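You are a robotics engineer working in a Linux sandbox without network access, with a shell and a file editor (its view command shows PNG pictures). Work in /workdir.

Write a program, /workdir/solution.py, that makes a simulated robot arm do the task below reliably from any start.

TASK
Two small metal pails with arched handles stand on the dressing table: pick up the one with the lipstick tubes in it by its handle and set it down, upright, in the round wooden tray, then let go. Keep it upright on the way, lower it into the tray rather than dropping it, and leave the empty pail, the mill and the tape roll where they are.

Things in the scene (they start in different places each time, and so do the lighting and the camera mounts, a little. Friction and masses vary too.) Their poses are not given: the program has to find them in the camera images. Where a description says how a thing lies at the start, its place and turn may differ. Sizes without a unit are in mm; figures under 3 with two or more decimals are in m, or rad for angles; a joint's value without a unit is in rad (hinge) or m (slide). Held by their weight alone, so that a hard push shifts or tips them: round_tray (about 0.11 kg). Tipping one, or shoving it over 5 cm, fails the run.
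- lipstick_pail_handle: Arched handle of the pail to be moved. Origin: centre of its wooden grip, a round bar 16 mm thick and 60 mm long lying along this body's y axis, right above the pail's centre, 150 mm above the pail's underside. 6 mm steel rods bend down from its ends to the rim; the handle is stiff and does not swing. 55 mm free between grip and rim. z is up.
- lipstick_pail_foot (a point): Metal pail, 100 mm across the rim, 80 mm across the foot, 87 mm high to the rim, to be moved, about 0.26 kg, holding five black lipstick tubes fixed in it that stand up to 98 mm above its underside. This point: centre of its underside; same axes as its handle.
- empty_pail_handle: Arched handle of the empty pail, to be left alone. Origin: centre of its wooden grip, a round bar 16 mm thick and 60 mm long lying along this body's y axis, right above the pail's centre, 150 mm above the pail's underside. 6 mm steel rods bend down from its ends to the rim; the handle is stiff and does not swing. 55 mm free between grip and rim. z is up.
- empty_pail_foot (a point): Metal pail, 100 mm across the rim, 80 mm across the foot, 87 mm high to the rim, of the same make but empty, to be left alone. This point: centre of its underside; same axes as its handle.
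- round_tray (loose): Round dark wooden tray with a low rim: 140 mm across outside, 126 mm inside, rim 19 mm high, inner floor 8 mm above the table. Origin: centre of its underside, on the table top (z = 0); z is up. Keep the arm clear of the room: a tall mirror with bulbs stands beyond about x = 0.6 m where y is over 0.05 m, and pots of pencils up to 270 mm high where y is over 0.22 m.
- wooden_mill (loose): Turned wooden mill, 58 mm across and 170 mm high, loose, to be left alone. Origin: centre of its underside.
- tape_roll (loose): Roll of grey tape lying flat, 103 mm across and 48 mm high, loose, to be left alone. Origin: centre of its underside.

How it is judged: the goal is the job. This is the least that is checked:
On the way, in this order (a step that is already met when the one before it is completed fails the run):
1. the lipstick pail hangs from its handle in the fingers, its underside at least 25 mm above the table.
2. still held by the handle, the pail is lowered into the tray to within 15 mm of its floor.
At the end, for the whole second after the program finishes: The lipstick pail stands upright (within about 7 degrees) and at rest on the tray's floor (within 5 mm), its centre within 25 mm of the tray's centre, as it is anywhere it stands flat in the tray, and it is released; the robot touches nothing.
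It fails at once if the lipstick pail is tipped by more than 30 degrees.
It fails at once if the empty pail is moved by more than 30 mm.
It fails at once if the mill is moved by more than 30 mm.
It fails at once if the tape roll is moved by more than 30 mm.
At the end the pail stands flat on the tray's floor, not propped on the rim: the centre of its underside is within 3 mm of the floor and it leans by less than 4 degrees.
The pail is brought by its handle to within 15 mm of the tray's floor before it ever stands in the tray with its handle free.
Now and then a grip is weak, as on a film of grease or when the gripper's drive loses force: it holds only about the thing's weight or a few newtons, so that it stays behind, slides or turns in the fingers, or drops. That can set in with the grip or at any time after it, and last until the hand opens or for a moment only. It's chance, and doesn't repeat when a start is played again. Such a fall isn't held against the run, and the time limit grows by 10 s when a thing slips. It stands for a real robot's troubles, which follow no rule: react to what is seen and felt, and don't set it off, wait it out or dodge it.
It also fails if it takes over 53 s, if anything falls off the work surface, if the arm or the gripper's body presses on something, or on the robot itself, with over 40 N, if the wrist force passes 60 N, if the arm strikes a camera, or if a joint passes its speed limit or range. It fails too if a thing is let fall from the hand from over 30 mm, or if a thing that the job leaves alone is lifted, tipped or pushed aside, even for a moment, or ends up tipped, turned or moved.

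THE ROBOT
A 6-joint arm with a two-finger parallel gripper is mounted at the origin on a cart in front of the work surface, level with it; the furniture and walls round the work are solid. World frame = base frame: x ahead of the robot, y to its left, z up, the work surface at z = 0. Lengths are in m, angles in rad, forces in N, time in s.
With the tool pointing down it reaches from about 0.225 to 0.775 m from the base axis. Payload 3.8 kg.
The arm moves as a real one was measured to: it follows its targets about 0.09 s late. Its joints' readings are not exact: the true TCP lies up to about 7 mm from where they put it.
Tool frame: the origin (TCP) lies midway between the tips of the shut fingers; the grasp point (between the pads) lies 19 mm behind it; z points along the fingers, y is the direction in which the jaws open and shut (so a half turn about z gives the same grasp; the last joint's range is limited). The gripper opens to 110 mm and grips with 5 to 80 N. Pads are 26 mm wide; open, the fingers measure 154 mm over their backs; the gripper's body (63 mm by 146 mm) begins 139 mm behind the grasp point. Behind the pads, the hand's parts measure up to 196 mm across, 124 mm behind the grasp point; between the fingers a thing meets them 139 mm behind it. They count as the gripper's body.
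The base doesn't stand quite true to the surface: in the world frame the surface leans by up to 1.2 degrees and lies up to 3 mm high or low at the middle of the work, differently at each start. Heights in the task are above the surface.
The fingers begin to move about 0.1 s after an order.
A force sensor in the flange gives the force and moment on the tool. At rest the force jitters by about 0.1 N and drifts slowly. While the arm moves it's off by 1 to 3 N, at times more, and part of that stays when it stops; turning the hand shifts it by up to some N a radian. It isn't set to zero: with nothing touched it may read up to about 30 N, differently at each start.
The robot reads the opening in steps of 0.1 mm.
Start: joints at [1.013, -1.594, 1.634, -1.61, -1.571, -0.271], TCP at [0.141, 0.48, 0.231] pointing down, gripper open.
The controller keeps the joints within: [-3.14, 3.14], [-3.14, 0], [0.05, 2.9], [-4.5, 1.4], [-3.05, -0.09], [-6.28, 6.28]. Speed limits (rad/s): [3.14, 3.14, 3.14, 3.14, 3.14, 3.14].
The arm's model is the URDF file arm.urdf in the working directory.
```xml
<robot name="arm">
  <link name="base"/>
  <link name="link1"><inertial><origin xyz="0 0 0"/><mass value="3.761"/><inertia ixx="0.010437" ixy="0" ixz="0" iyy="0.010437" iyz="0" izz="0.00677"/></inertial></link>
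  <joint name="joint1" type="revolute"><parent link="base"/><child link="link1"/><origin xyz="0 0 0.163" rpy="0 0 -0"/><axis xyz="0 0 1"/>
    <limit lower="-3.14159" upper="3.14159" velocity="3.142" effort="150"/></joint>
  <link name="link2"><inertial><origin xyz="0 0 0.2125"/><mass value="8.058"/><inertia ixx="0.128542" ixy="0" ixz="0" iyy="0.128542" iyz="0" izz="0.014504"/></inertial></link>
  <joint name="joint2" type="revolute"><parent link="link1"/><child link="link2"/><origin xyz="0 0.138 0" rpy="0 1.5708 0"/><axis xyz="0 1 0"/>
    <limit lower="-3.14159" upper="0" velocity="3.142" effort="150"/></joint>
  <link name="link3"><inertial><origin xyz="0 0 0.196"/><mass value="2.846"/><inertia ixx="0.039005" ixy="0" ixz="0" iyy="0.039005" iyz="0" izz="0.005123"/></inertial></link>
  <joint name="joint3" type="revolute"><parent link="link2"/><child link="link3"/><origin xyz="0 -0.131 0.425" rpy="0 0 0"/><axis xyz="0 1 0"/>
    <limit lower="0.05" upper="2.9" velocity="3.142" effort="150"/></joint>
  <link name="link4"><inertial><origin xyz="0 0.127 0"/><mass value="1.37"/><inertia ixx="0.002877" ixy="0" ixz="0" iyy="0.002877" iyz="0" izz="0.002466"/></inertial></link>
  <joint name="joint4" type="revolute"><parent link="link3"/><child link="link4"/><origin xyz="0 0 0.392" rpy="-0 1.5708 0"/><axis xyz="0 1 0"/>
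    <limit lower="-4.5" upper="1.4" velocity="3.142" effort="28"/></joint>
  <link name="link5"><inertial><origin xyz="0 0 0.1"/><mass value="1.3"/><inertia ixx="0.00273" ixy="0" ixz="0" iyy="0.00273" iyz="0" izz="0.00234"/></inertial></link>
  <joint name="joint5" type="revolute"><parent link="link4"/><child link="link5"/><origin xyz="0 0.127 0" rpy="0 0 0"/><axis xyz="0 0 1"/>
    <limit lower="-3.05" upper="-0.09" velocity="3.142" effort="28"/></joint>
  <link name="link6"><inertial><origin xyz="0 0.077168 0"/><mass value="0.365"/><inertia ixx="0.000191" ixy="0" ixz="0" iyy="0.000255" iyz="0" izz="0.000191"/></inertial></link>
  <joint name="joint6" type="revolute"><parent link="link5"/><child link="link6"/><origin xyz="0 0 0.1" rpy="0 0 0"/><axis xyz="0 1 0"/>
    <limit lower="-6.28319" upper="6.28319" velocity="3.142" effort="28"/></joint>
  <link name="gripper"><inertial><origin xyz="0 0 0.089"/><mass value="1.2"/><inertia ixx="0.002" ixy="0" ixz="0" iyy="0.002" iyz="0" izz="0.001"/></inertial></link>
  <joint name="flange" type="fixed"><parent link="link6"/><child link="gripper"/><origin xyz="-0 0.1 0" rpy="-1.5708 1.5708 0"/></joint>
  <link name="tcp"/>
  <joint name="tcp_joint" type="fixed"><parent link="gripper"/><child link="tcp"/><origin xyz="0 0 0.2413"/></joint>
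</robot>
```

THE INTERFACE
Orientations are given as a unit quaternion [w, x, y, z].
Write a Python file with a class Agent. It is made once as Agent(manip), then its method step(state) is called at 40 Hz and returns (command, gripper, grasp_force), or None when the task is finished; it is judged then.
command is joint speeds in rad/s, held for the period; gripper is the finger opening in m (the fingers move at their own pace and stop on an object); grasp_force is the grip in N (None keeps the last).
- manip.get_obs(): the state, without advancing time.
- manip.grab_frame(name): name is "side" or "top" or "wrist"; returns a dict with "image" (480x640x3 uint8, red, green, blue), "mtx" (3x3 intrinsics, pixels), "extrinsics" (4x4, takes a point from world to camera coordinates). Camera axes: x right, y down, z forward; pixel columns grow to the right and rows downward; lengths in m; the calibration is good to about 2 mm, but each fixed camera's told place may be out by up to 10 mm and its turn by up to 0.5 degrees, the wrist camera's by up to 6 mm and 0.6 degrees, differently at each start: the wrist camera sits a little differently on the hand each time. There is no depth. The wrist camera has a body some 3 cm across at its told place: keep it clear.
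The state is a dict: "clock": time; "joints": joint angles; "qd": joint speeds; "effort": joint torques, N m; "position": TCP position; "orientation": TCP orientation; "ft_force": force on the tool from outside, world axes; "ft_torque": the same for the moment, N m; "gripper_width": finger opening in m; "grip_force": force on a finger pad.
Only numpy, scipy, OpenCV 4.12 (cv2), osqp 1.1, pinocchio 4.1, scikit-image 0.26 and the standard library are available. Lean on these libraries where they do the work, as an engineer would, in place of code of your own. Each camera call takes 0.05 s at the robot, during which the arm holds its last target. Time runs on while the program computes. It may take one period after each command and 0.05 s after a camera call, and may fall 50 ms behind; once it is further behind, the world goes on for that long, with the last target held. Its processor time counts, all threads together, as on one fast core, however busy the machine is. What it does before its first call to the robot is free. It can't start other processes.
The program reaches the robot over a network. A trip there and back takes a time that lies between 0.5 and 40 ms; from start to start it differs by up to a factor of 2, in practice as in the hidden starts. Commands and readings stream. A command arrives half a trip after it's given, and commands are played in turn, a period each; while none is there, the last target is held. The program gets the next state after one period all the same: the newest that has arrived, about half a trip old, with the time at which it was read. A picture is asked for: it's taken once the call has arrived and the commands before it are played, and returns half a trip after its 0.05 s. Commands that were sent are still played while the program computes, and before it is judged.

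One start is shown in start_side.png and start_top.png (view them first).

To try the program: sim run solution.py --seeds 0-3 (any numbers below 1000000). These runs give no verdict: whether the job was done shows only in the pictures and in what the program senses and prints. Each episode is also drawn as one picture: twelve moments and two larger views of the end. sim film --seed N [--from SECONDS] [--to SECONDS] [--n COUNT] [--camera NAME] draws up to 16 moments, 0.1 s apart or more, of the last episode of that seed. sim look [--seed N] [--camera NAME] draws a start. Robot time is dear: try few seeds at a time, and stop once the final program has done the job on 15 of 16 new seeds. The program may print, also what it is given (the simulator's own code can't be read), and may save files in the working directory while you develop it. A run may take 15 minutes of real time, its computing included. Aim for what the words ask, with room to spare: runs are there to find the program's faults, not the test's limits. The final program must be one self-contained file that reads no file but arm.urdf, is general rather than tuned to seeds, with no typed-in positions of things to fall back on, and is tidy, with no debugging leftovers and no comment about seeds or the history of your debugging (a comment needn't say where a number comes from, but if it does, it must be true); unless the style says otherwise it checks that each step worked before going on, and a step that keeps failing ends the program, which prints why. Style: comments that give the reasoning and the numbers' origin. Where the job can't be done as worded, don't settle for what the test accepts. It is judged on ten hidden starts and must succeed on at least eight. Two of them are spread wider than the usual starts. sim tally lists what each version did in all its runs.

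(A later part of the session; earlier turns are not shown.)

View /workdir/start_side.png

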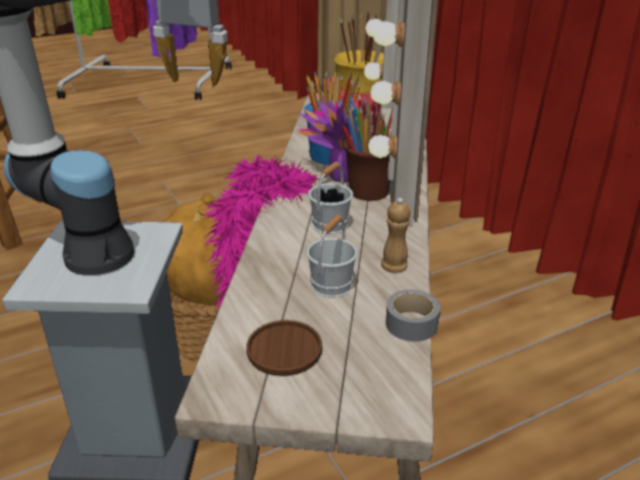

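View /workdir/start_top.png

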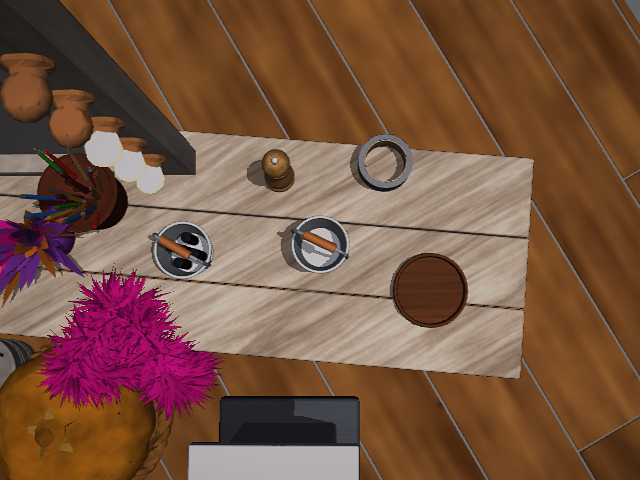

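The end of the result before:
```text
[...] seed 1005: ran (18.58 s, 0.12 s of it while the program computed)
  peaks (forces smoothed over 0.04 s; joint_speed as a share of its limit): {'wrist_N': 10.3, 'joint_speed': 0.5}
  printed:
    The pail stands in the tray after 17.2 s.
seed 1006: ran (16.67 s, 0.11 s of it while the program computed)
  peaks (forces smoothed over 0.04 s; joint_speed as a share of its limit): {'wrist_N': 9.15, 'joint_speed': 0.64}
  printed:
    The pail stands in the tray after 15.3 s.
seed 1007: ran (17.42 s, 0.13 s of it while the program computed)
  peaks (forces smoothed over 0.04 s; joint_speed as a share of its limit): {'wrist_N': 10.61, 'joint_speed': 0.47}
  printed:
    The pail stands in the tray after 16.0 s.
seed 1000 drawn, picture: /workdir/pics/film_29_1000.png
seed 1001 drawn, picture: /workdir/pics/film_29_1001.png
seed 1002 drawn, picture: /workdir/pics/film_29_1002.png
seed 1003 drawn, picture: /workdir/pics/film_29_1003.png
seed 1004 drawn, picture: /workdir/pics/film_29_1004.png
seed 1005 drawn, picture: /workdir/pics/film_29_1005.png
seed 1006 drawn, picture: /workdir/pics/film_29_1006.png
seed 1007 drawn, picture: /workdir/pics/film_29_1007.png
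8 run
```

```bash
cd /workdir; cat > chk.py <<'E'
import cv2,numpy as np,sys,glob,subprocess,os
T=[]
for s in range(int(sys.argv[1]),int(sys.argv[2])+1):
    a=cv2.imread(subprocess.check_output(f'sim look --seed {s} --camera top',shell=True,text=True).split()[1]);a=cv2.resize(a,(600,450),interpolation=cv2.INTER_AREA)
    f=cv2.imread(max(glob.glob(f'pics/film_*_{s}.png'),key=os.path.getmtime));w,t=f[675:,:600],f[675:,600:]
    b=cv2.addWeighted(a,.5,t,.5,0)[80:360,90:520]
    r=np.hstack([b,w[60:340,160:440],cv2.resize(f[450:675,900:1200][30:,50:260],(290,280))]);cv2.putText(r,str(s),(5,20),0,.7,(255,255,255),2);T.append(r)
cv2.imwrite('m.png',np.vstack([np.hstack(T[i:i+2]) for i in range(0,len(T),2)]))
E
python chk.py 1000 1007
```

View /workdir/m.png

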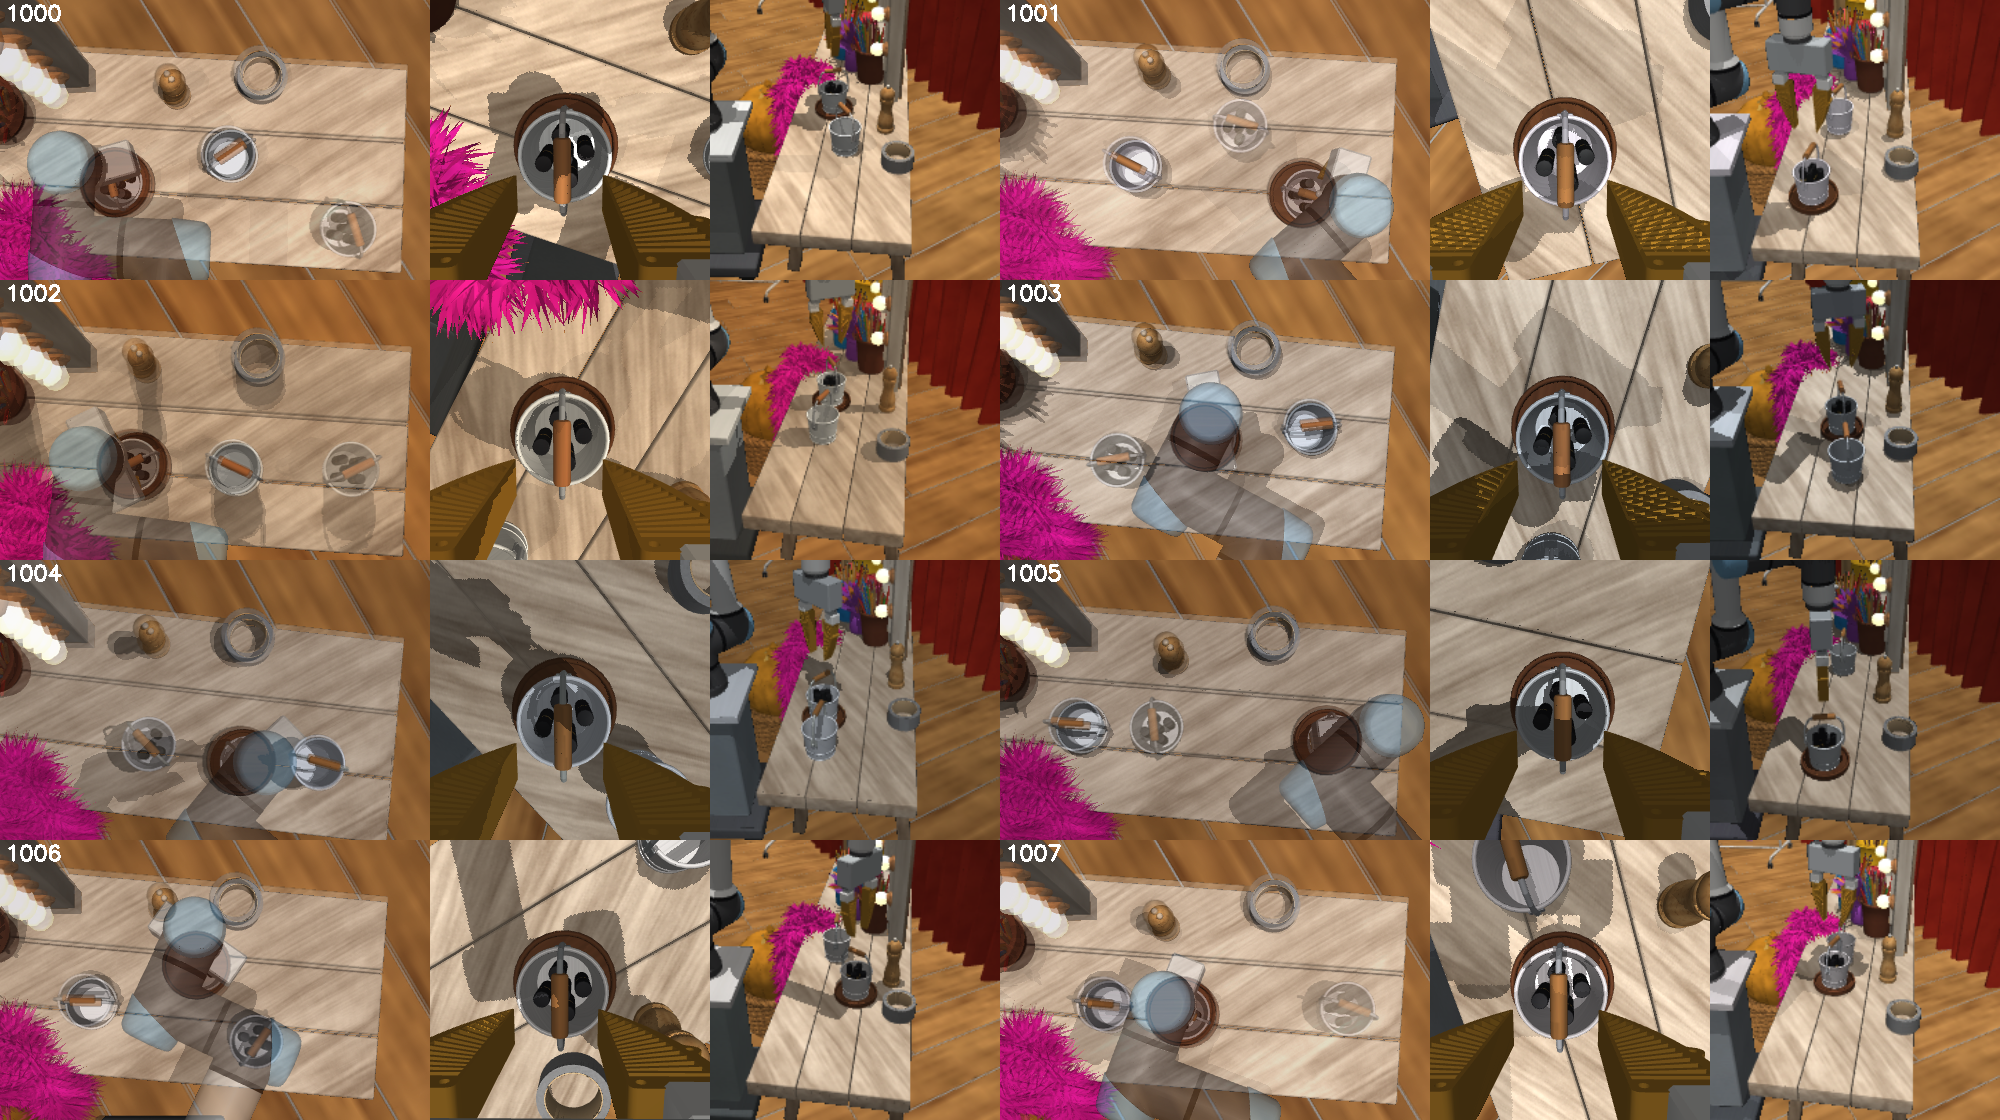

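```bash
cd /workdir; sim run solution.py --seeds 1008-1015 | grep -v drawn
python - <<'E'
s=open('chk.py').read()
s=s.replace("    b=cv2.addW","    g=lambda i:cv2.cvtColor(i,6).astype('f4');M=np.eye(2,3,dtype='f4');M[:,2]=cv2.phaseCorrelate(g(t)[:130],g(a)[:130])[0];k=np.zeros((450,600),'u1');k[:110]=1;k[:,510:]=1;k[:300,:60]=1\n    _,M=cv2.findTransformECC(g(t),g(a),M,cv2.MOTION_AFFINE,(3,60,1e-5),k,3);a=cv2.warpAffine(a,M,(600,450),flags=cv2.WARP_INVERSE_MAP|1)\n    b=cv2.addW")
open('chk.py','w').write(s)
E
python chk.py 1000 1015; sim tally
```

View /workdir/m.png

```text
seed 1008: ran (16.43 s, 0.12 s of it while the program computed)
  peaks (forces smoothed over 0.04 s; joint_speed as a share of its limit): {'wrist_N': 8.87, 'joint_speed': 0.64}
  printed:
    The pail stands in the tray after 15.1 s.
seed 1009: ran (22.4 s, 0.13 s of it while the program computed)
  peaks (forces smoothed over 0.04 s; joint_speed as a share of its limit): {'wrist_N': 10.47, 'joint_speed': 0.63}
  printed:
    Attempt 1 failed at 8.6 s: the pail slipped out of the fingers.
    The pail stands in the tray after 21.0 s.
seed 1010: ran (14.92 s, 0.12 s of it while the program computed)
  peaks (forces smoothed over 0.04 s; joint_speed as a share of its limit): {'wrist_N': 14.45, 'joint_speed': 0.44}
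  printed:
    The pail stands in the tray after 13.5 s.
seed 1011: ran (19.95 s, 0.13 s of it while the program computed)
  peaks (forces smoothed over 0.04 s; joint_speed as a share of its limit): {'wrist_N': 10.44, 'joint_speed': 0.46}
  printed:
    The pail stands in the tray after 18.6 s.
seed 1012: ran (17.52 s, 0.12 s of it while the program computed)
  peaks (forces smoothed over 0.04 s; joint_speed as a share of its limit): {'wrist_N': 8.89, 'joint_speed': 0.63}
  printed:
    The pail stands in the tray after 16.1 s.
seed 1013: ran (20.62 s, 0.12 s of it while the program computed)
  peaks (forces smoothed over 0.04 s; joint_speed as a share of its limit): {'wrist_N': 3.82, 'joint_speed': 0.49}
  printed:
    The pail stands in the tray after 19.2 s.
seed 1014: ran (20.82 s, 0.14 s of it while the program computed)
  peaks (forces smoothed over 0.04 s; joint_speed as a share of its limit): {'wrist_N': 10.89, 'joint_speed': 0.63}
  printed:
    The pail stands in the tray after 19.4 s.
seed 1015: ran (16.43 s, 0.12 s of it while the program computed)
  peaks (forces smoothed over 0.04 s; joint_speed as a share of its limit): {'wrist_N': 11.61, 'joint_speed': 0.5}
  printed:
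    The pail stands in the tray after 15.0 s.
8 run
version 1, probe.py: 2 runs, on seeds 0-1; peak wrist force 0 N, highest fall 0 mm, largest shift of a thing to be left alone 1 mm
version 2, probe2.py: 2 runs, on seeds 23,25; peak wrist force 2 N, highest fall 0 mm, largest shift of a thing to be left alone 1 mm
version 3, dbg.py: 3 runs, on seeds 0,18,31; peak wrist force 12 N, highest fall 0 mm, largest shift of a thing to be left alone 1 mm
version 4, dbg.py: 4 runs, on seeds 27,31,69,98; peak wrist force 13 N, highest fall 0 mm, largest shift of a thing to be left alone 1 mm
version 5, dbg.py: 4 runs, on seeds 24,98,101,117; peak wrist force 15 N, highest fall 0 mm, largest shift of a thing to be left alone 1 mm
version 6, drop_mid.py: 1 runs, on seeds 18; peak wrist force 11 N, highest fall 29 mm, largest shift of a thing to be left alone 1 mm
version 7, drop_rim.py: 2 runs, on seeds 0,31; peak wrist force 10 N, highest fall 22 mm, largest shift of a thing to be left alone 1 mm
version 8, drop_in.py: 1 runs, on seeds 69; peak wrist force 12 N, highest fall 21 mm, largest shift of a thing to be left alone 1 mm
version 9, inj.py: 2 runs, on seeds 24,53; peak wrist force 10 N, highest fall 0 mm, largest shift of a thing to be left alone 1 mm
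version 10, solution.py as it stands: 16 runs, on seeds 1000-1015; peak wrist force 14 N, highest fall 0 mm, largest shift of a thing to be left alone 1 mm
Traceback (most recent call last):
  File "/workdir/chk.py", line 7, in <module>
    _,M=cv2.findTransformECC(g(t),g(a),M,cv2.MOTION_AFFINE,(3,60,1e-5),k,3);a=cv2.warpAffine(a,M,(600,450),flags=cv2.WARP_INVERSE_MAP|1)
        ~~~~~~~~~~~~~~~~~~~~^^^^^^^^^^^^^^^^^^^^^^^^^^^^^^^^^^^^^^^^^^^^^^^
cv2.error: OpenCV(4.12.0) /io/opencv/modules/video/src/ecc.cpp:589: error: (-7:Iterations do not converge) The algorithm stopped before its convergence. The correlation is going to be minimized. Images may be uncorrelated or non-overlapped in function 'findTransformECC'
```

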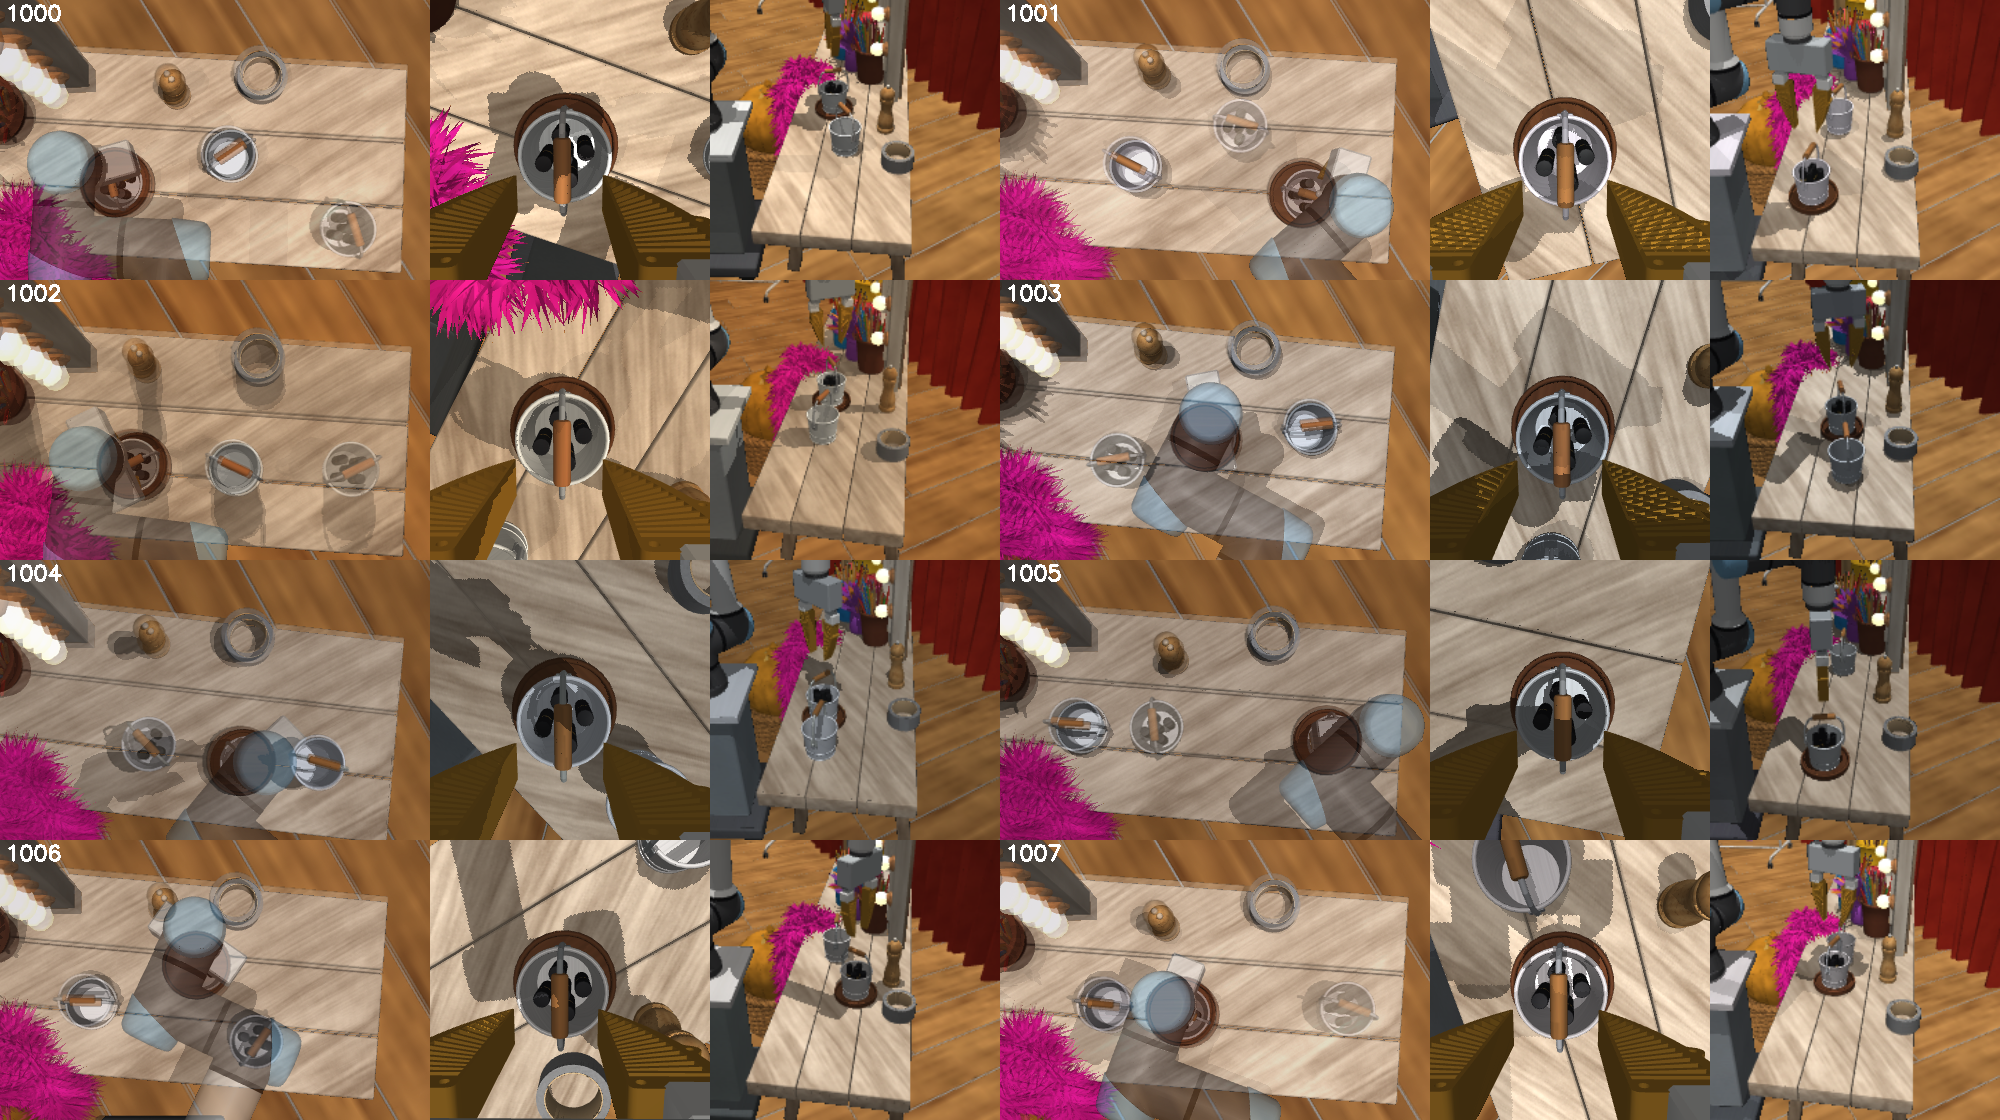

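```bash
cd /workdir; sed -i '/findTransformECC/d' chk.py; python chk.py 1008 1015; sim film --seed 1009 --from 7.4 --to 10 --n 8 --camera side; mkdir -p dev; mv core.py probe*.py t[0-9]*.py v.py ed?.py dbg*.py drop_*.py inj*.py chk.py m0.png m1.png d tops dev/; rm -rf __pycache__; ls
```

View /workdir/m.png

```text
picture: /workdir/pics/part_0_1009.png
arm.urdf
dev
m.png
pics
solution.py
start_side.png
start_top.png
```

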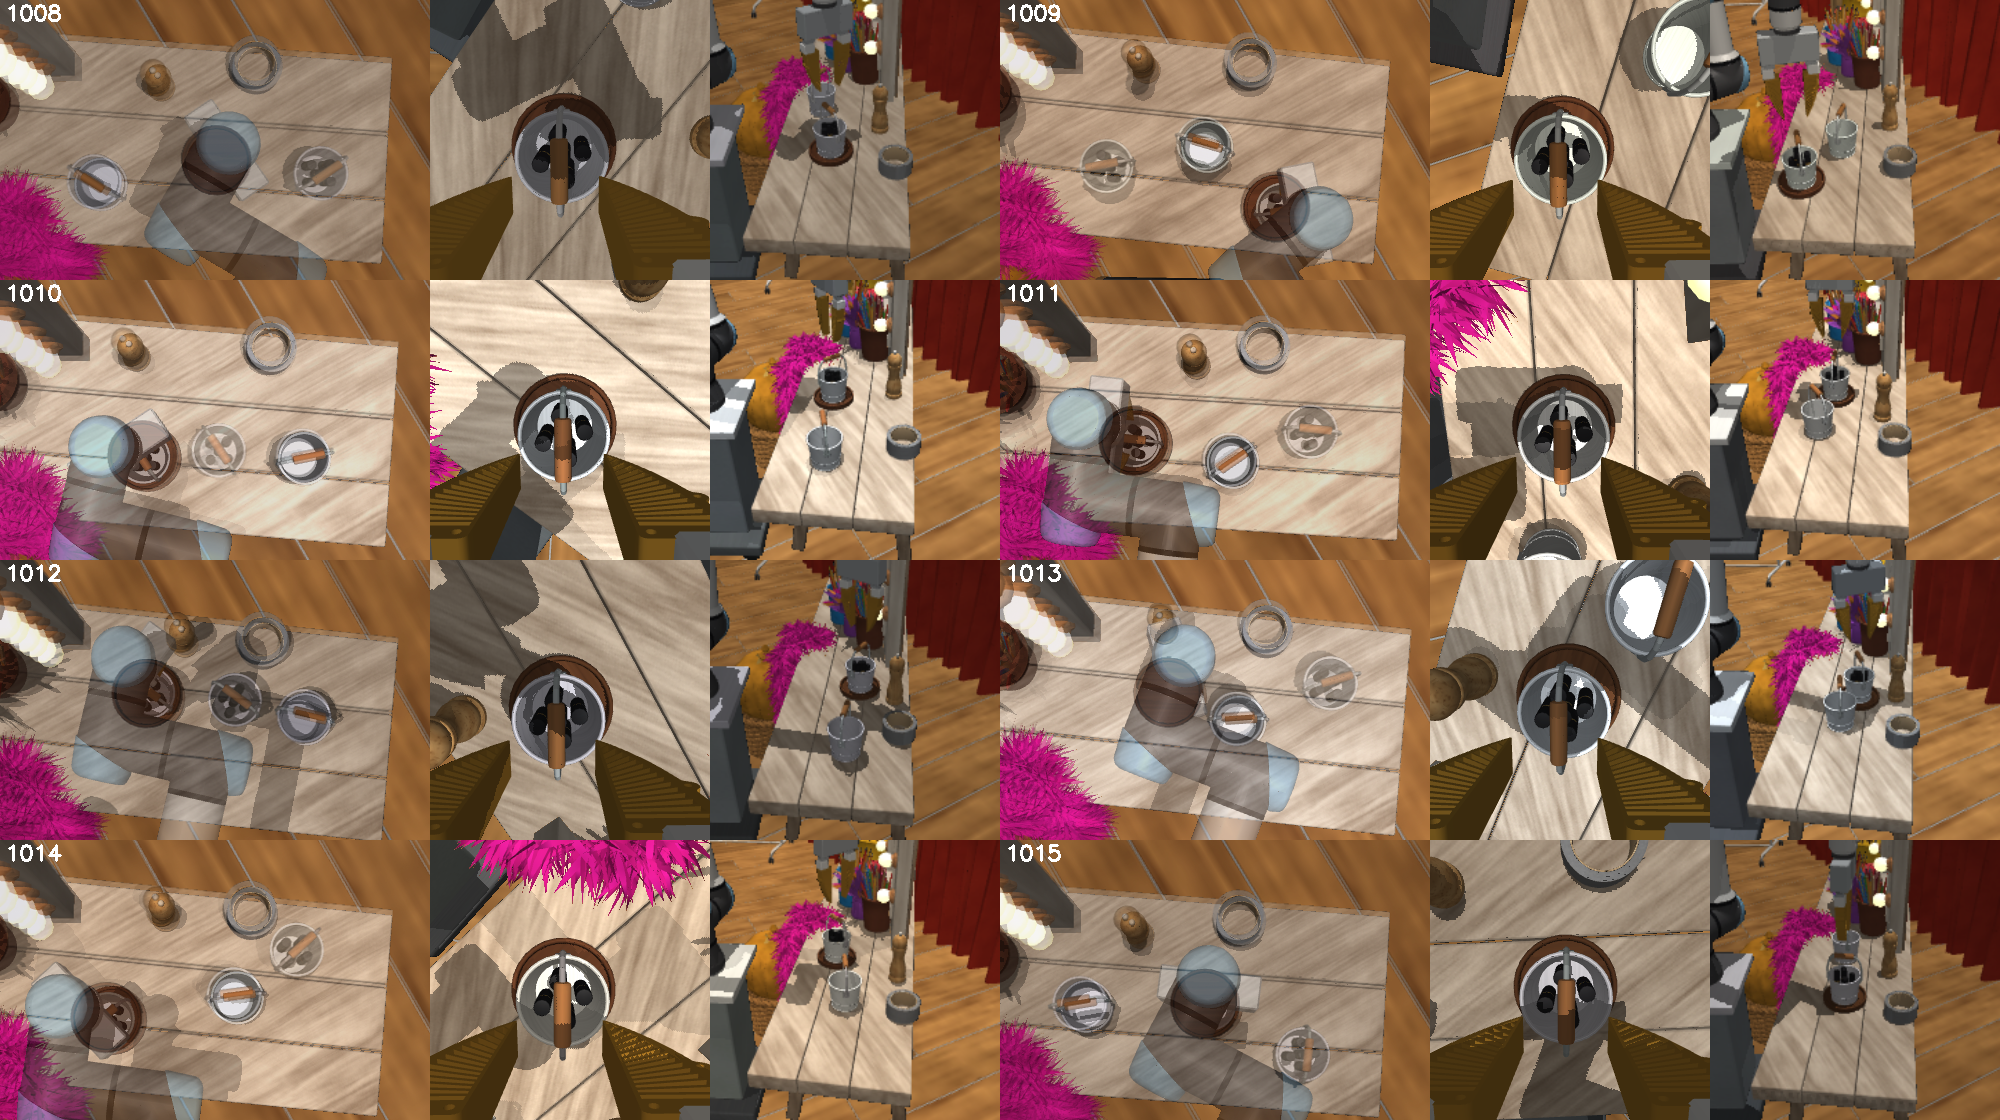

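View /workdir/pics/part_0_1009.png

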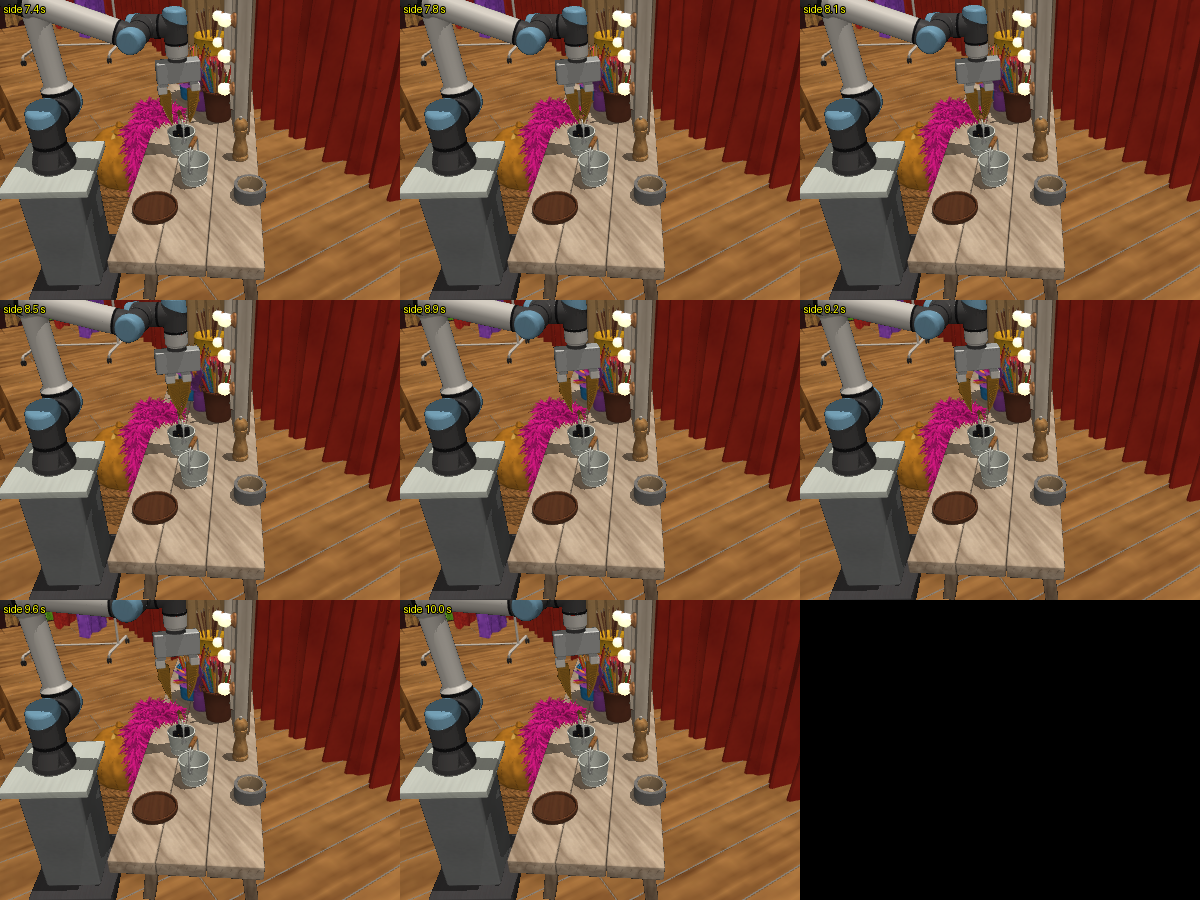

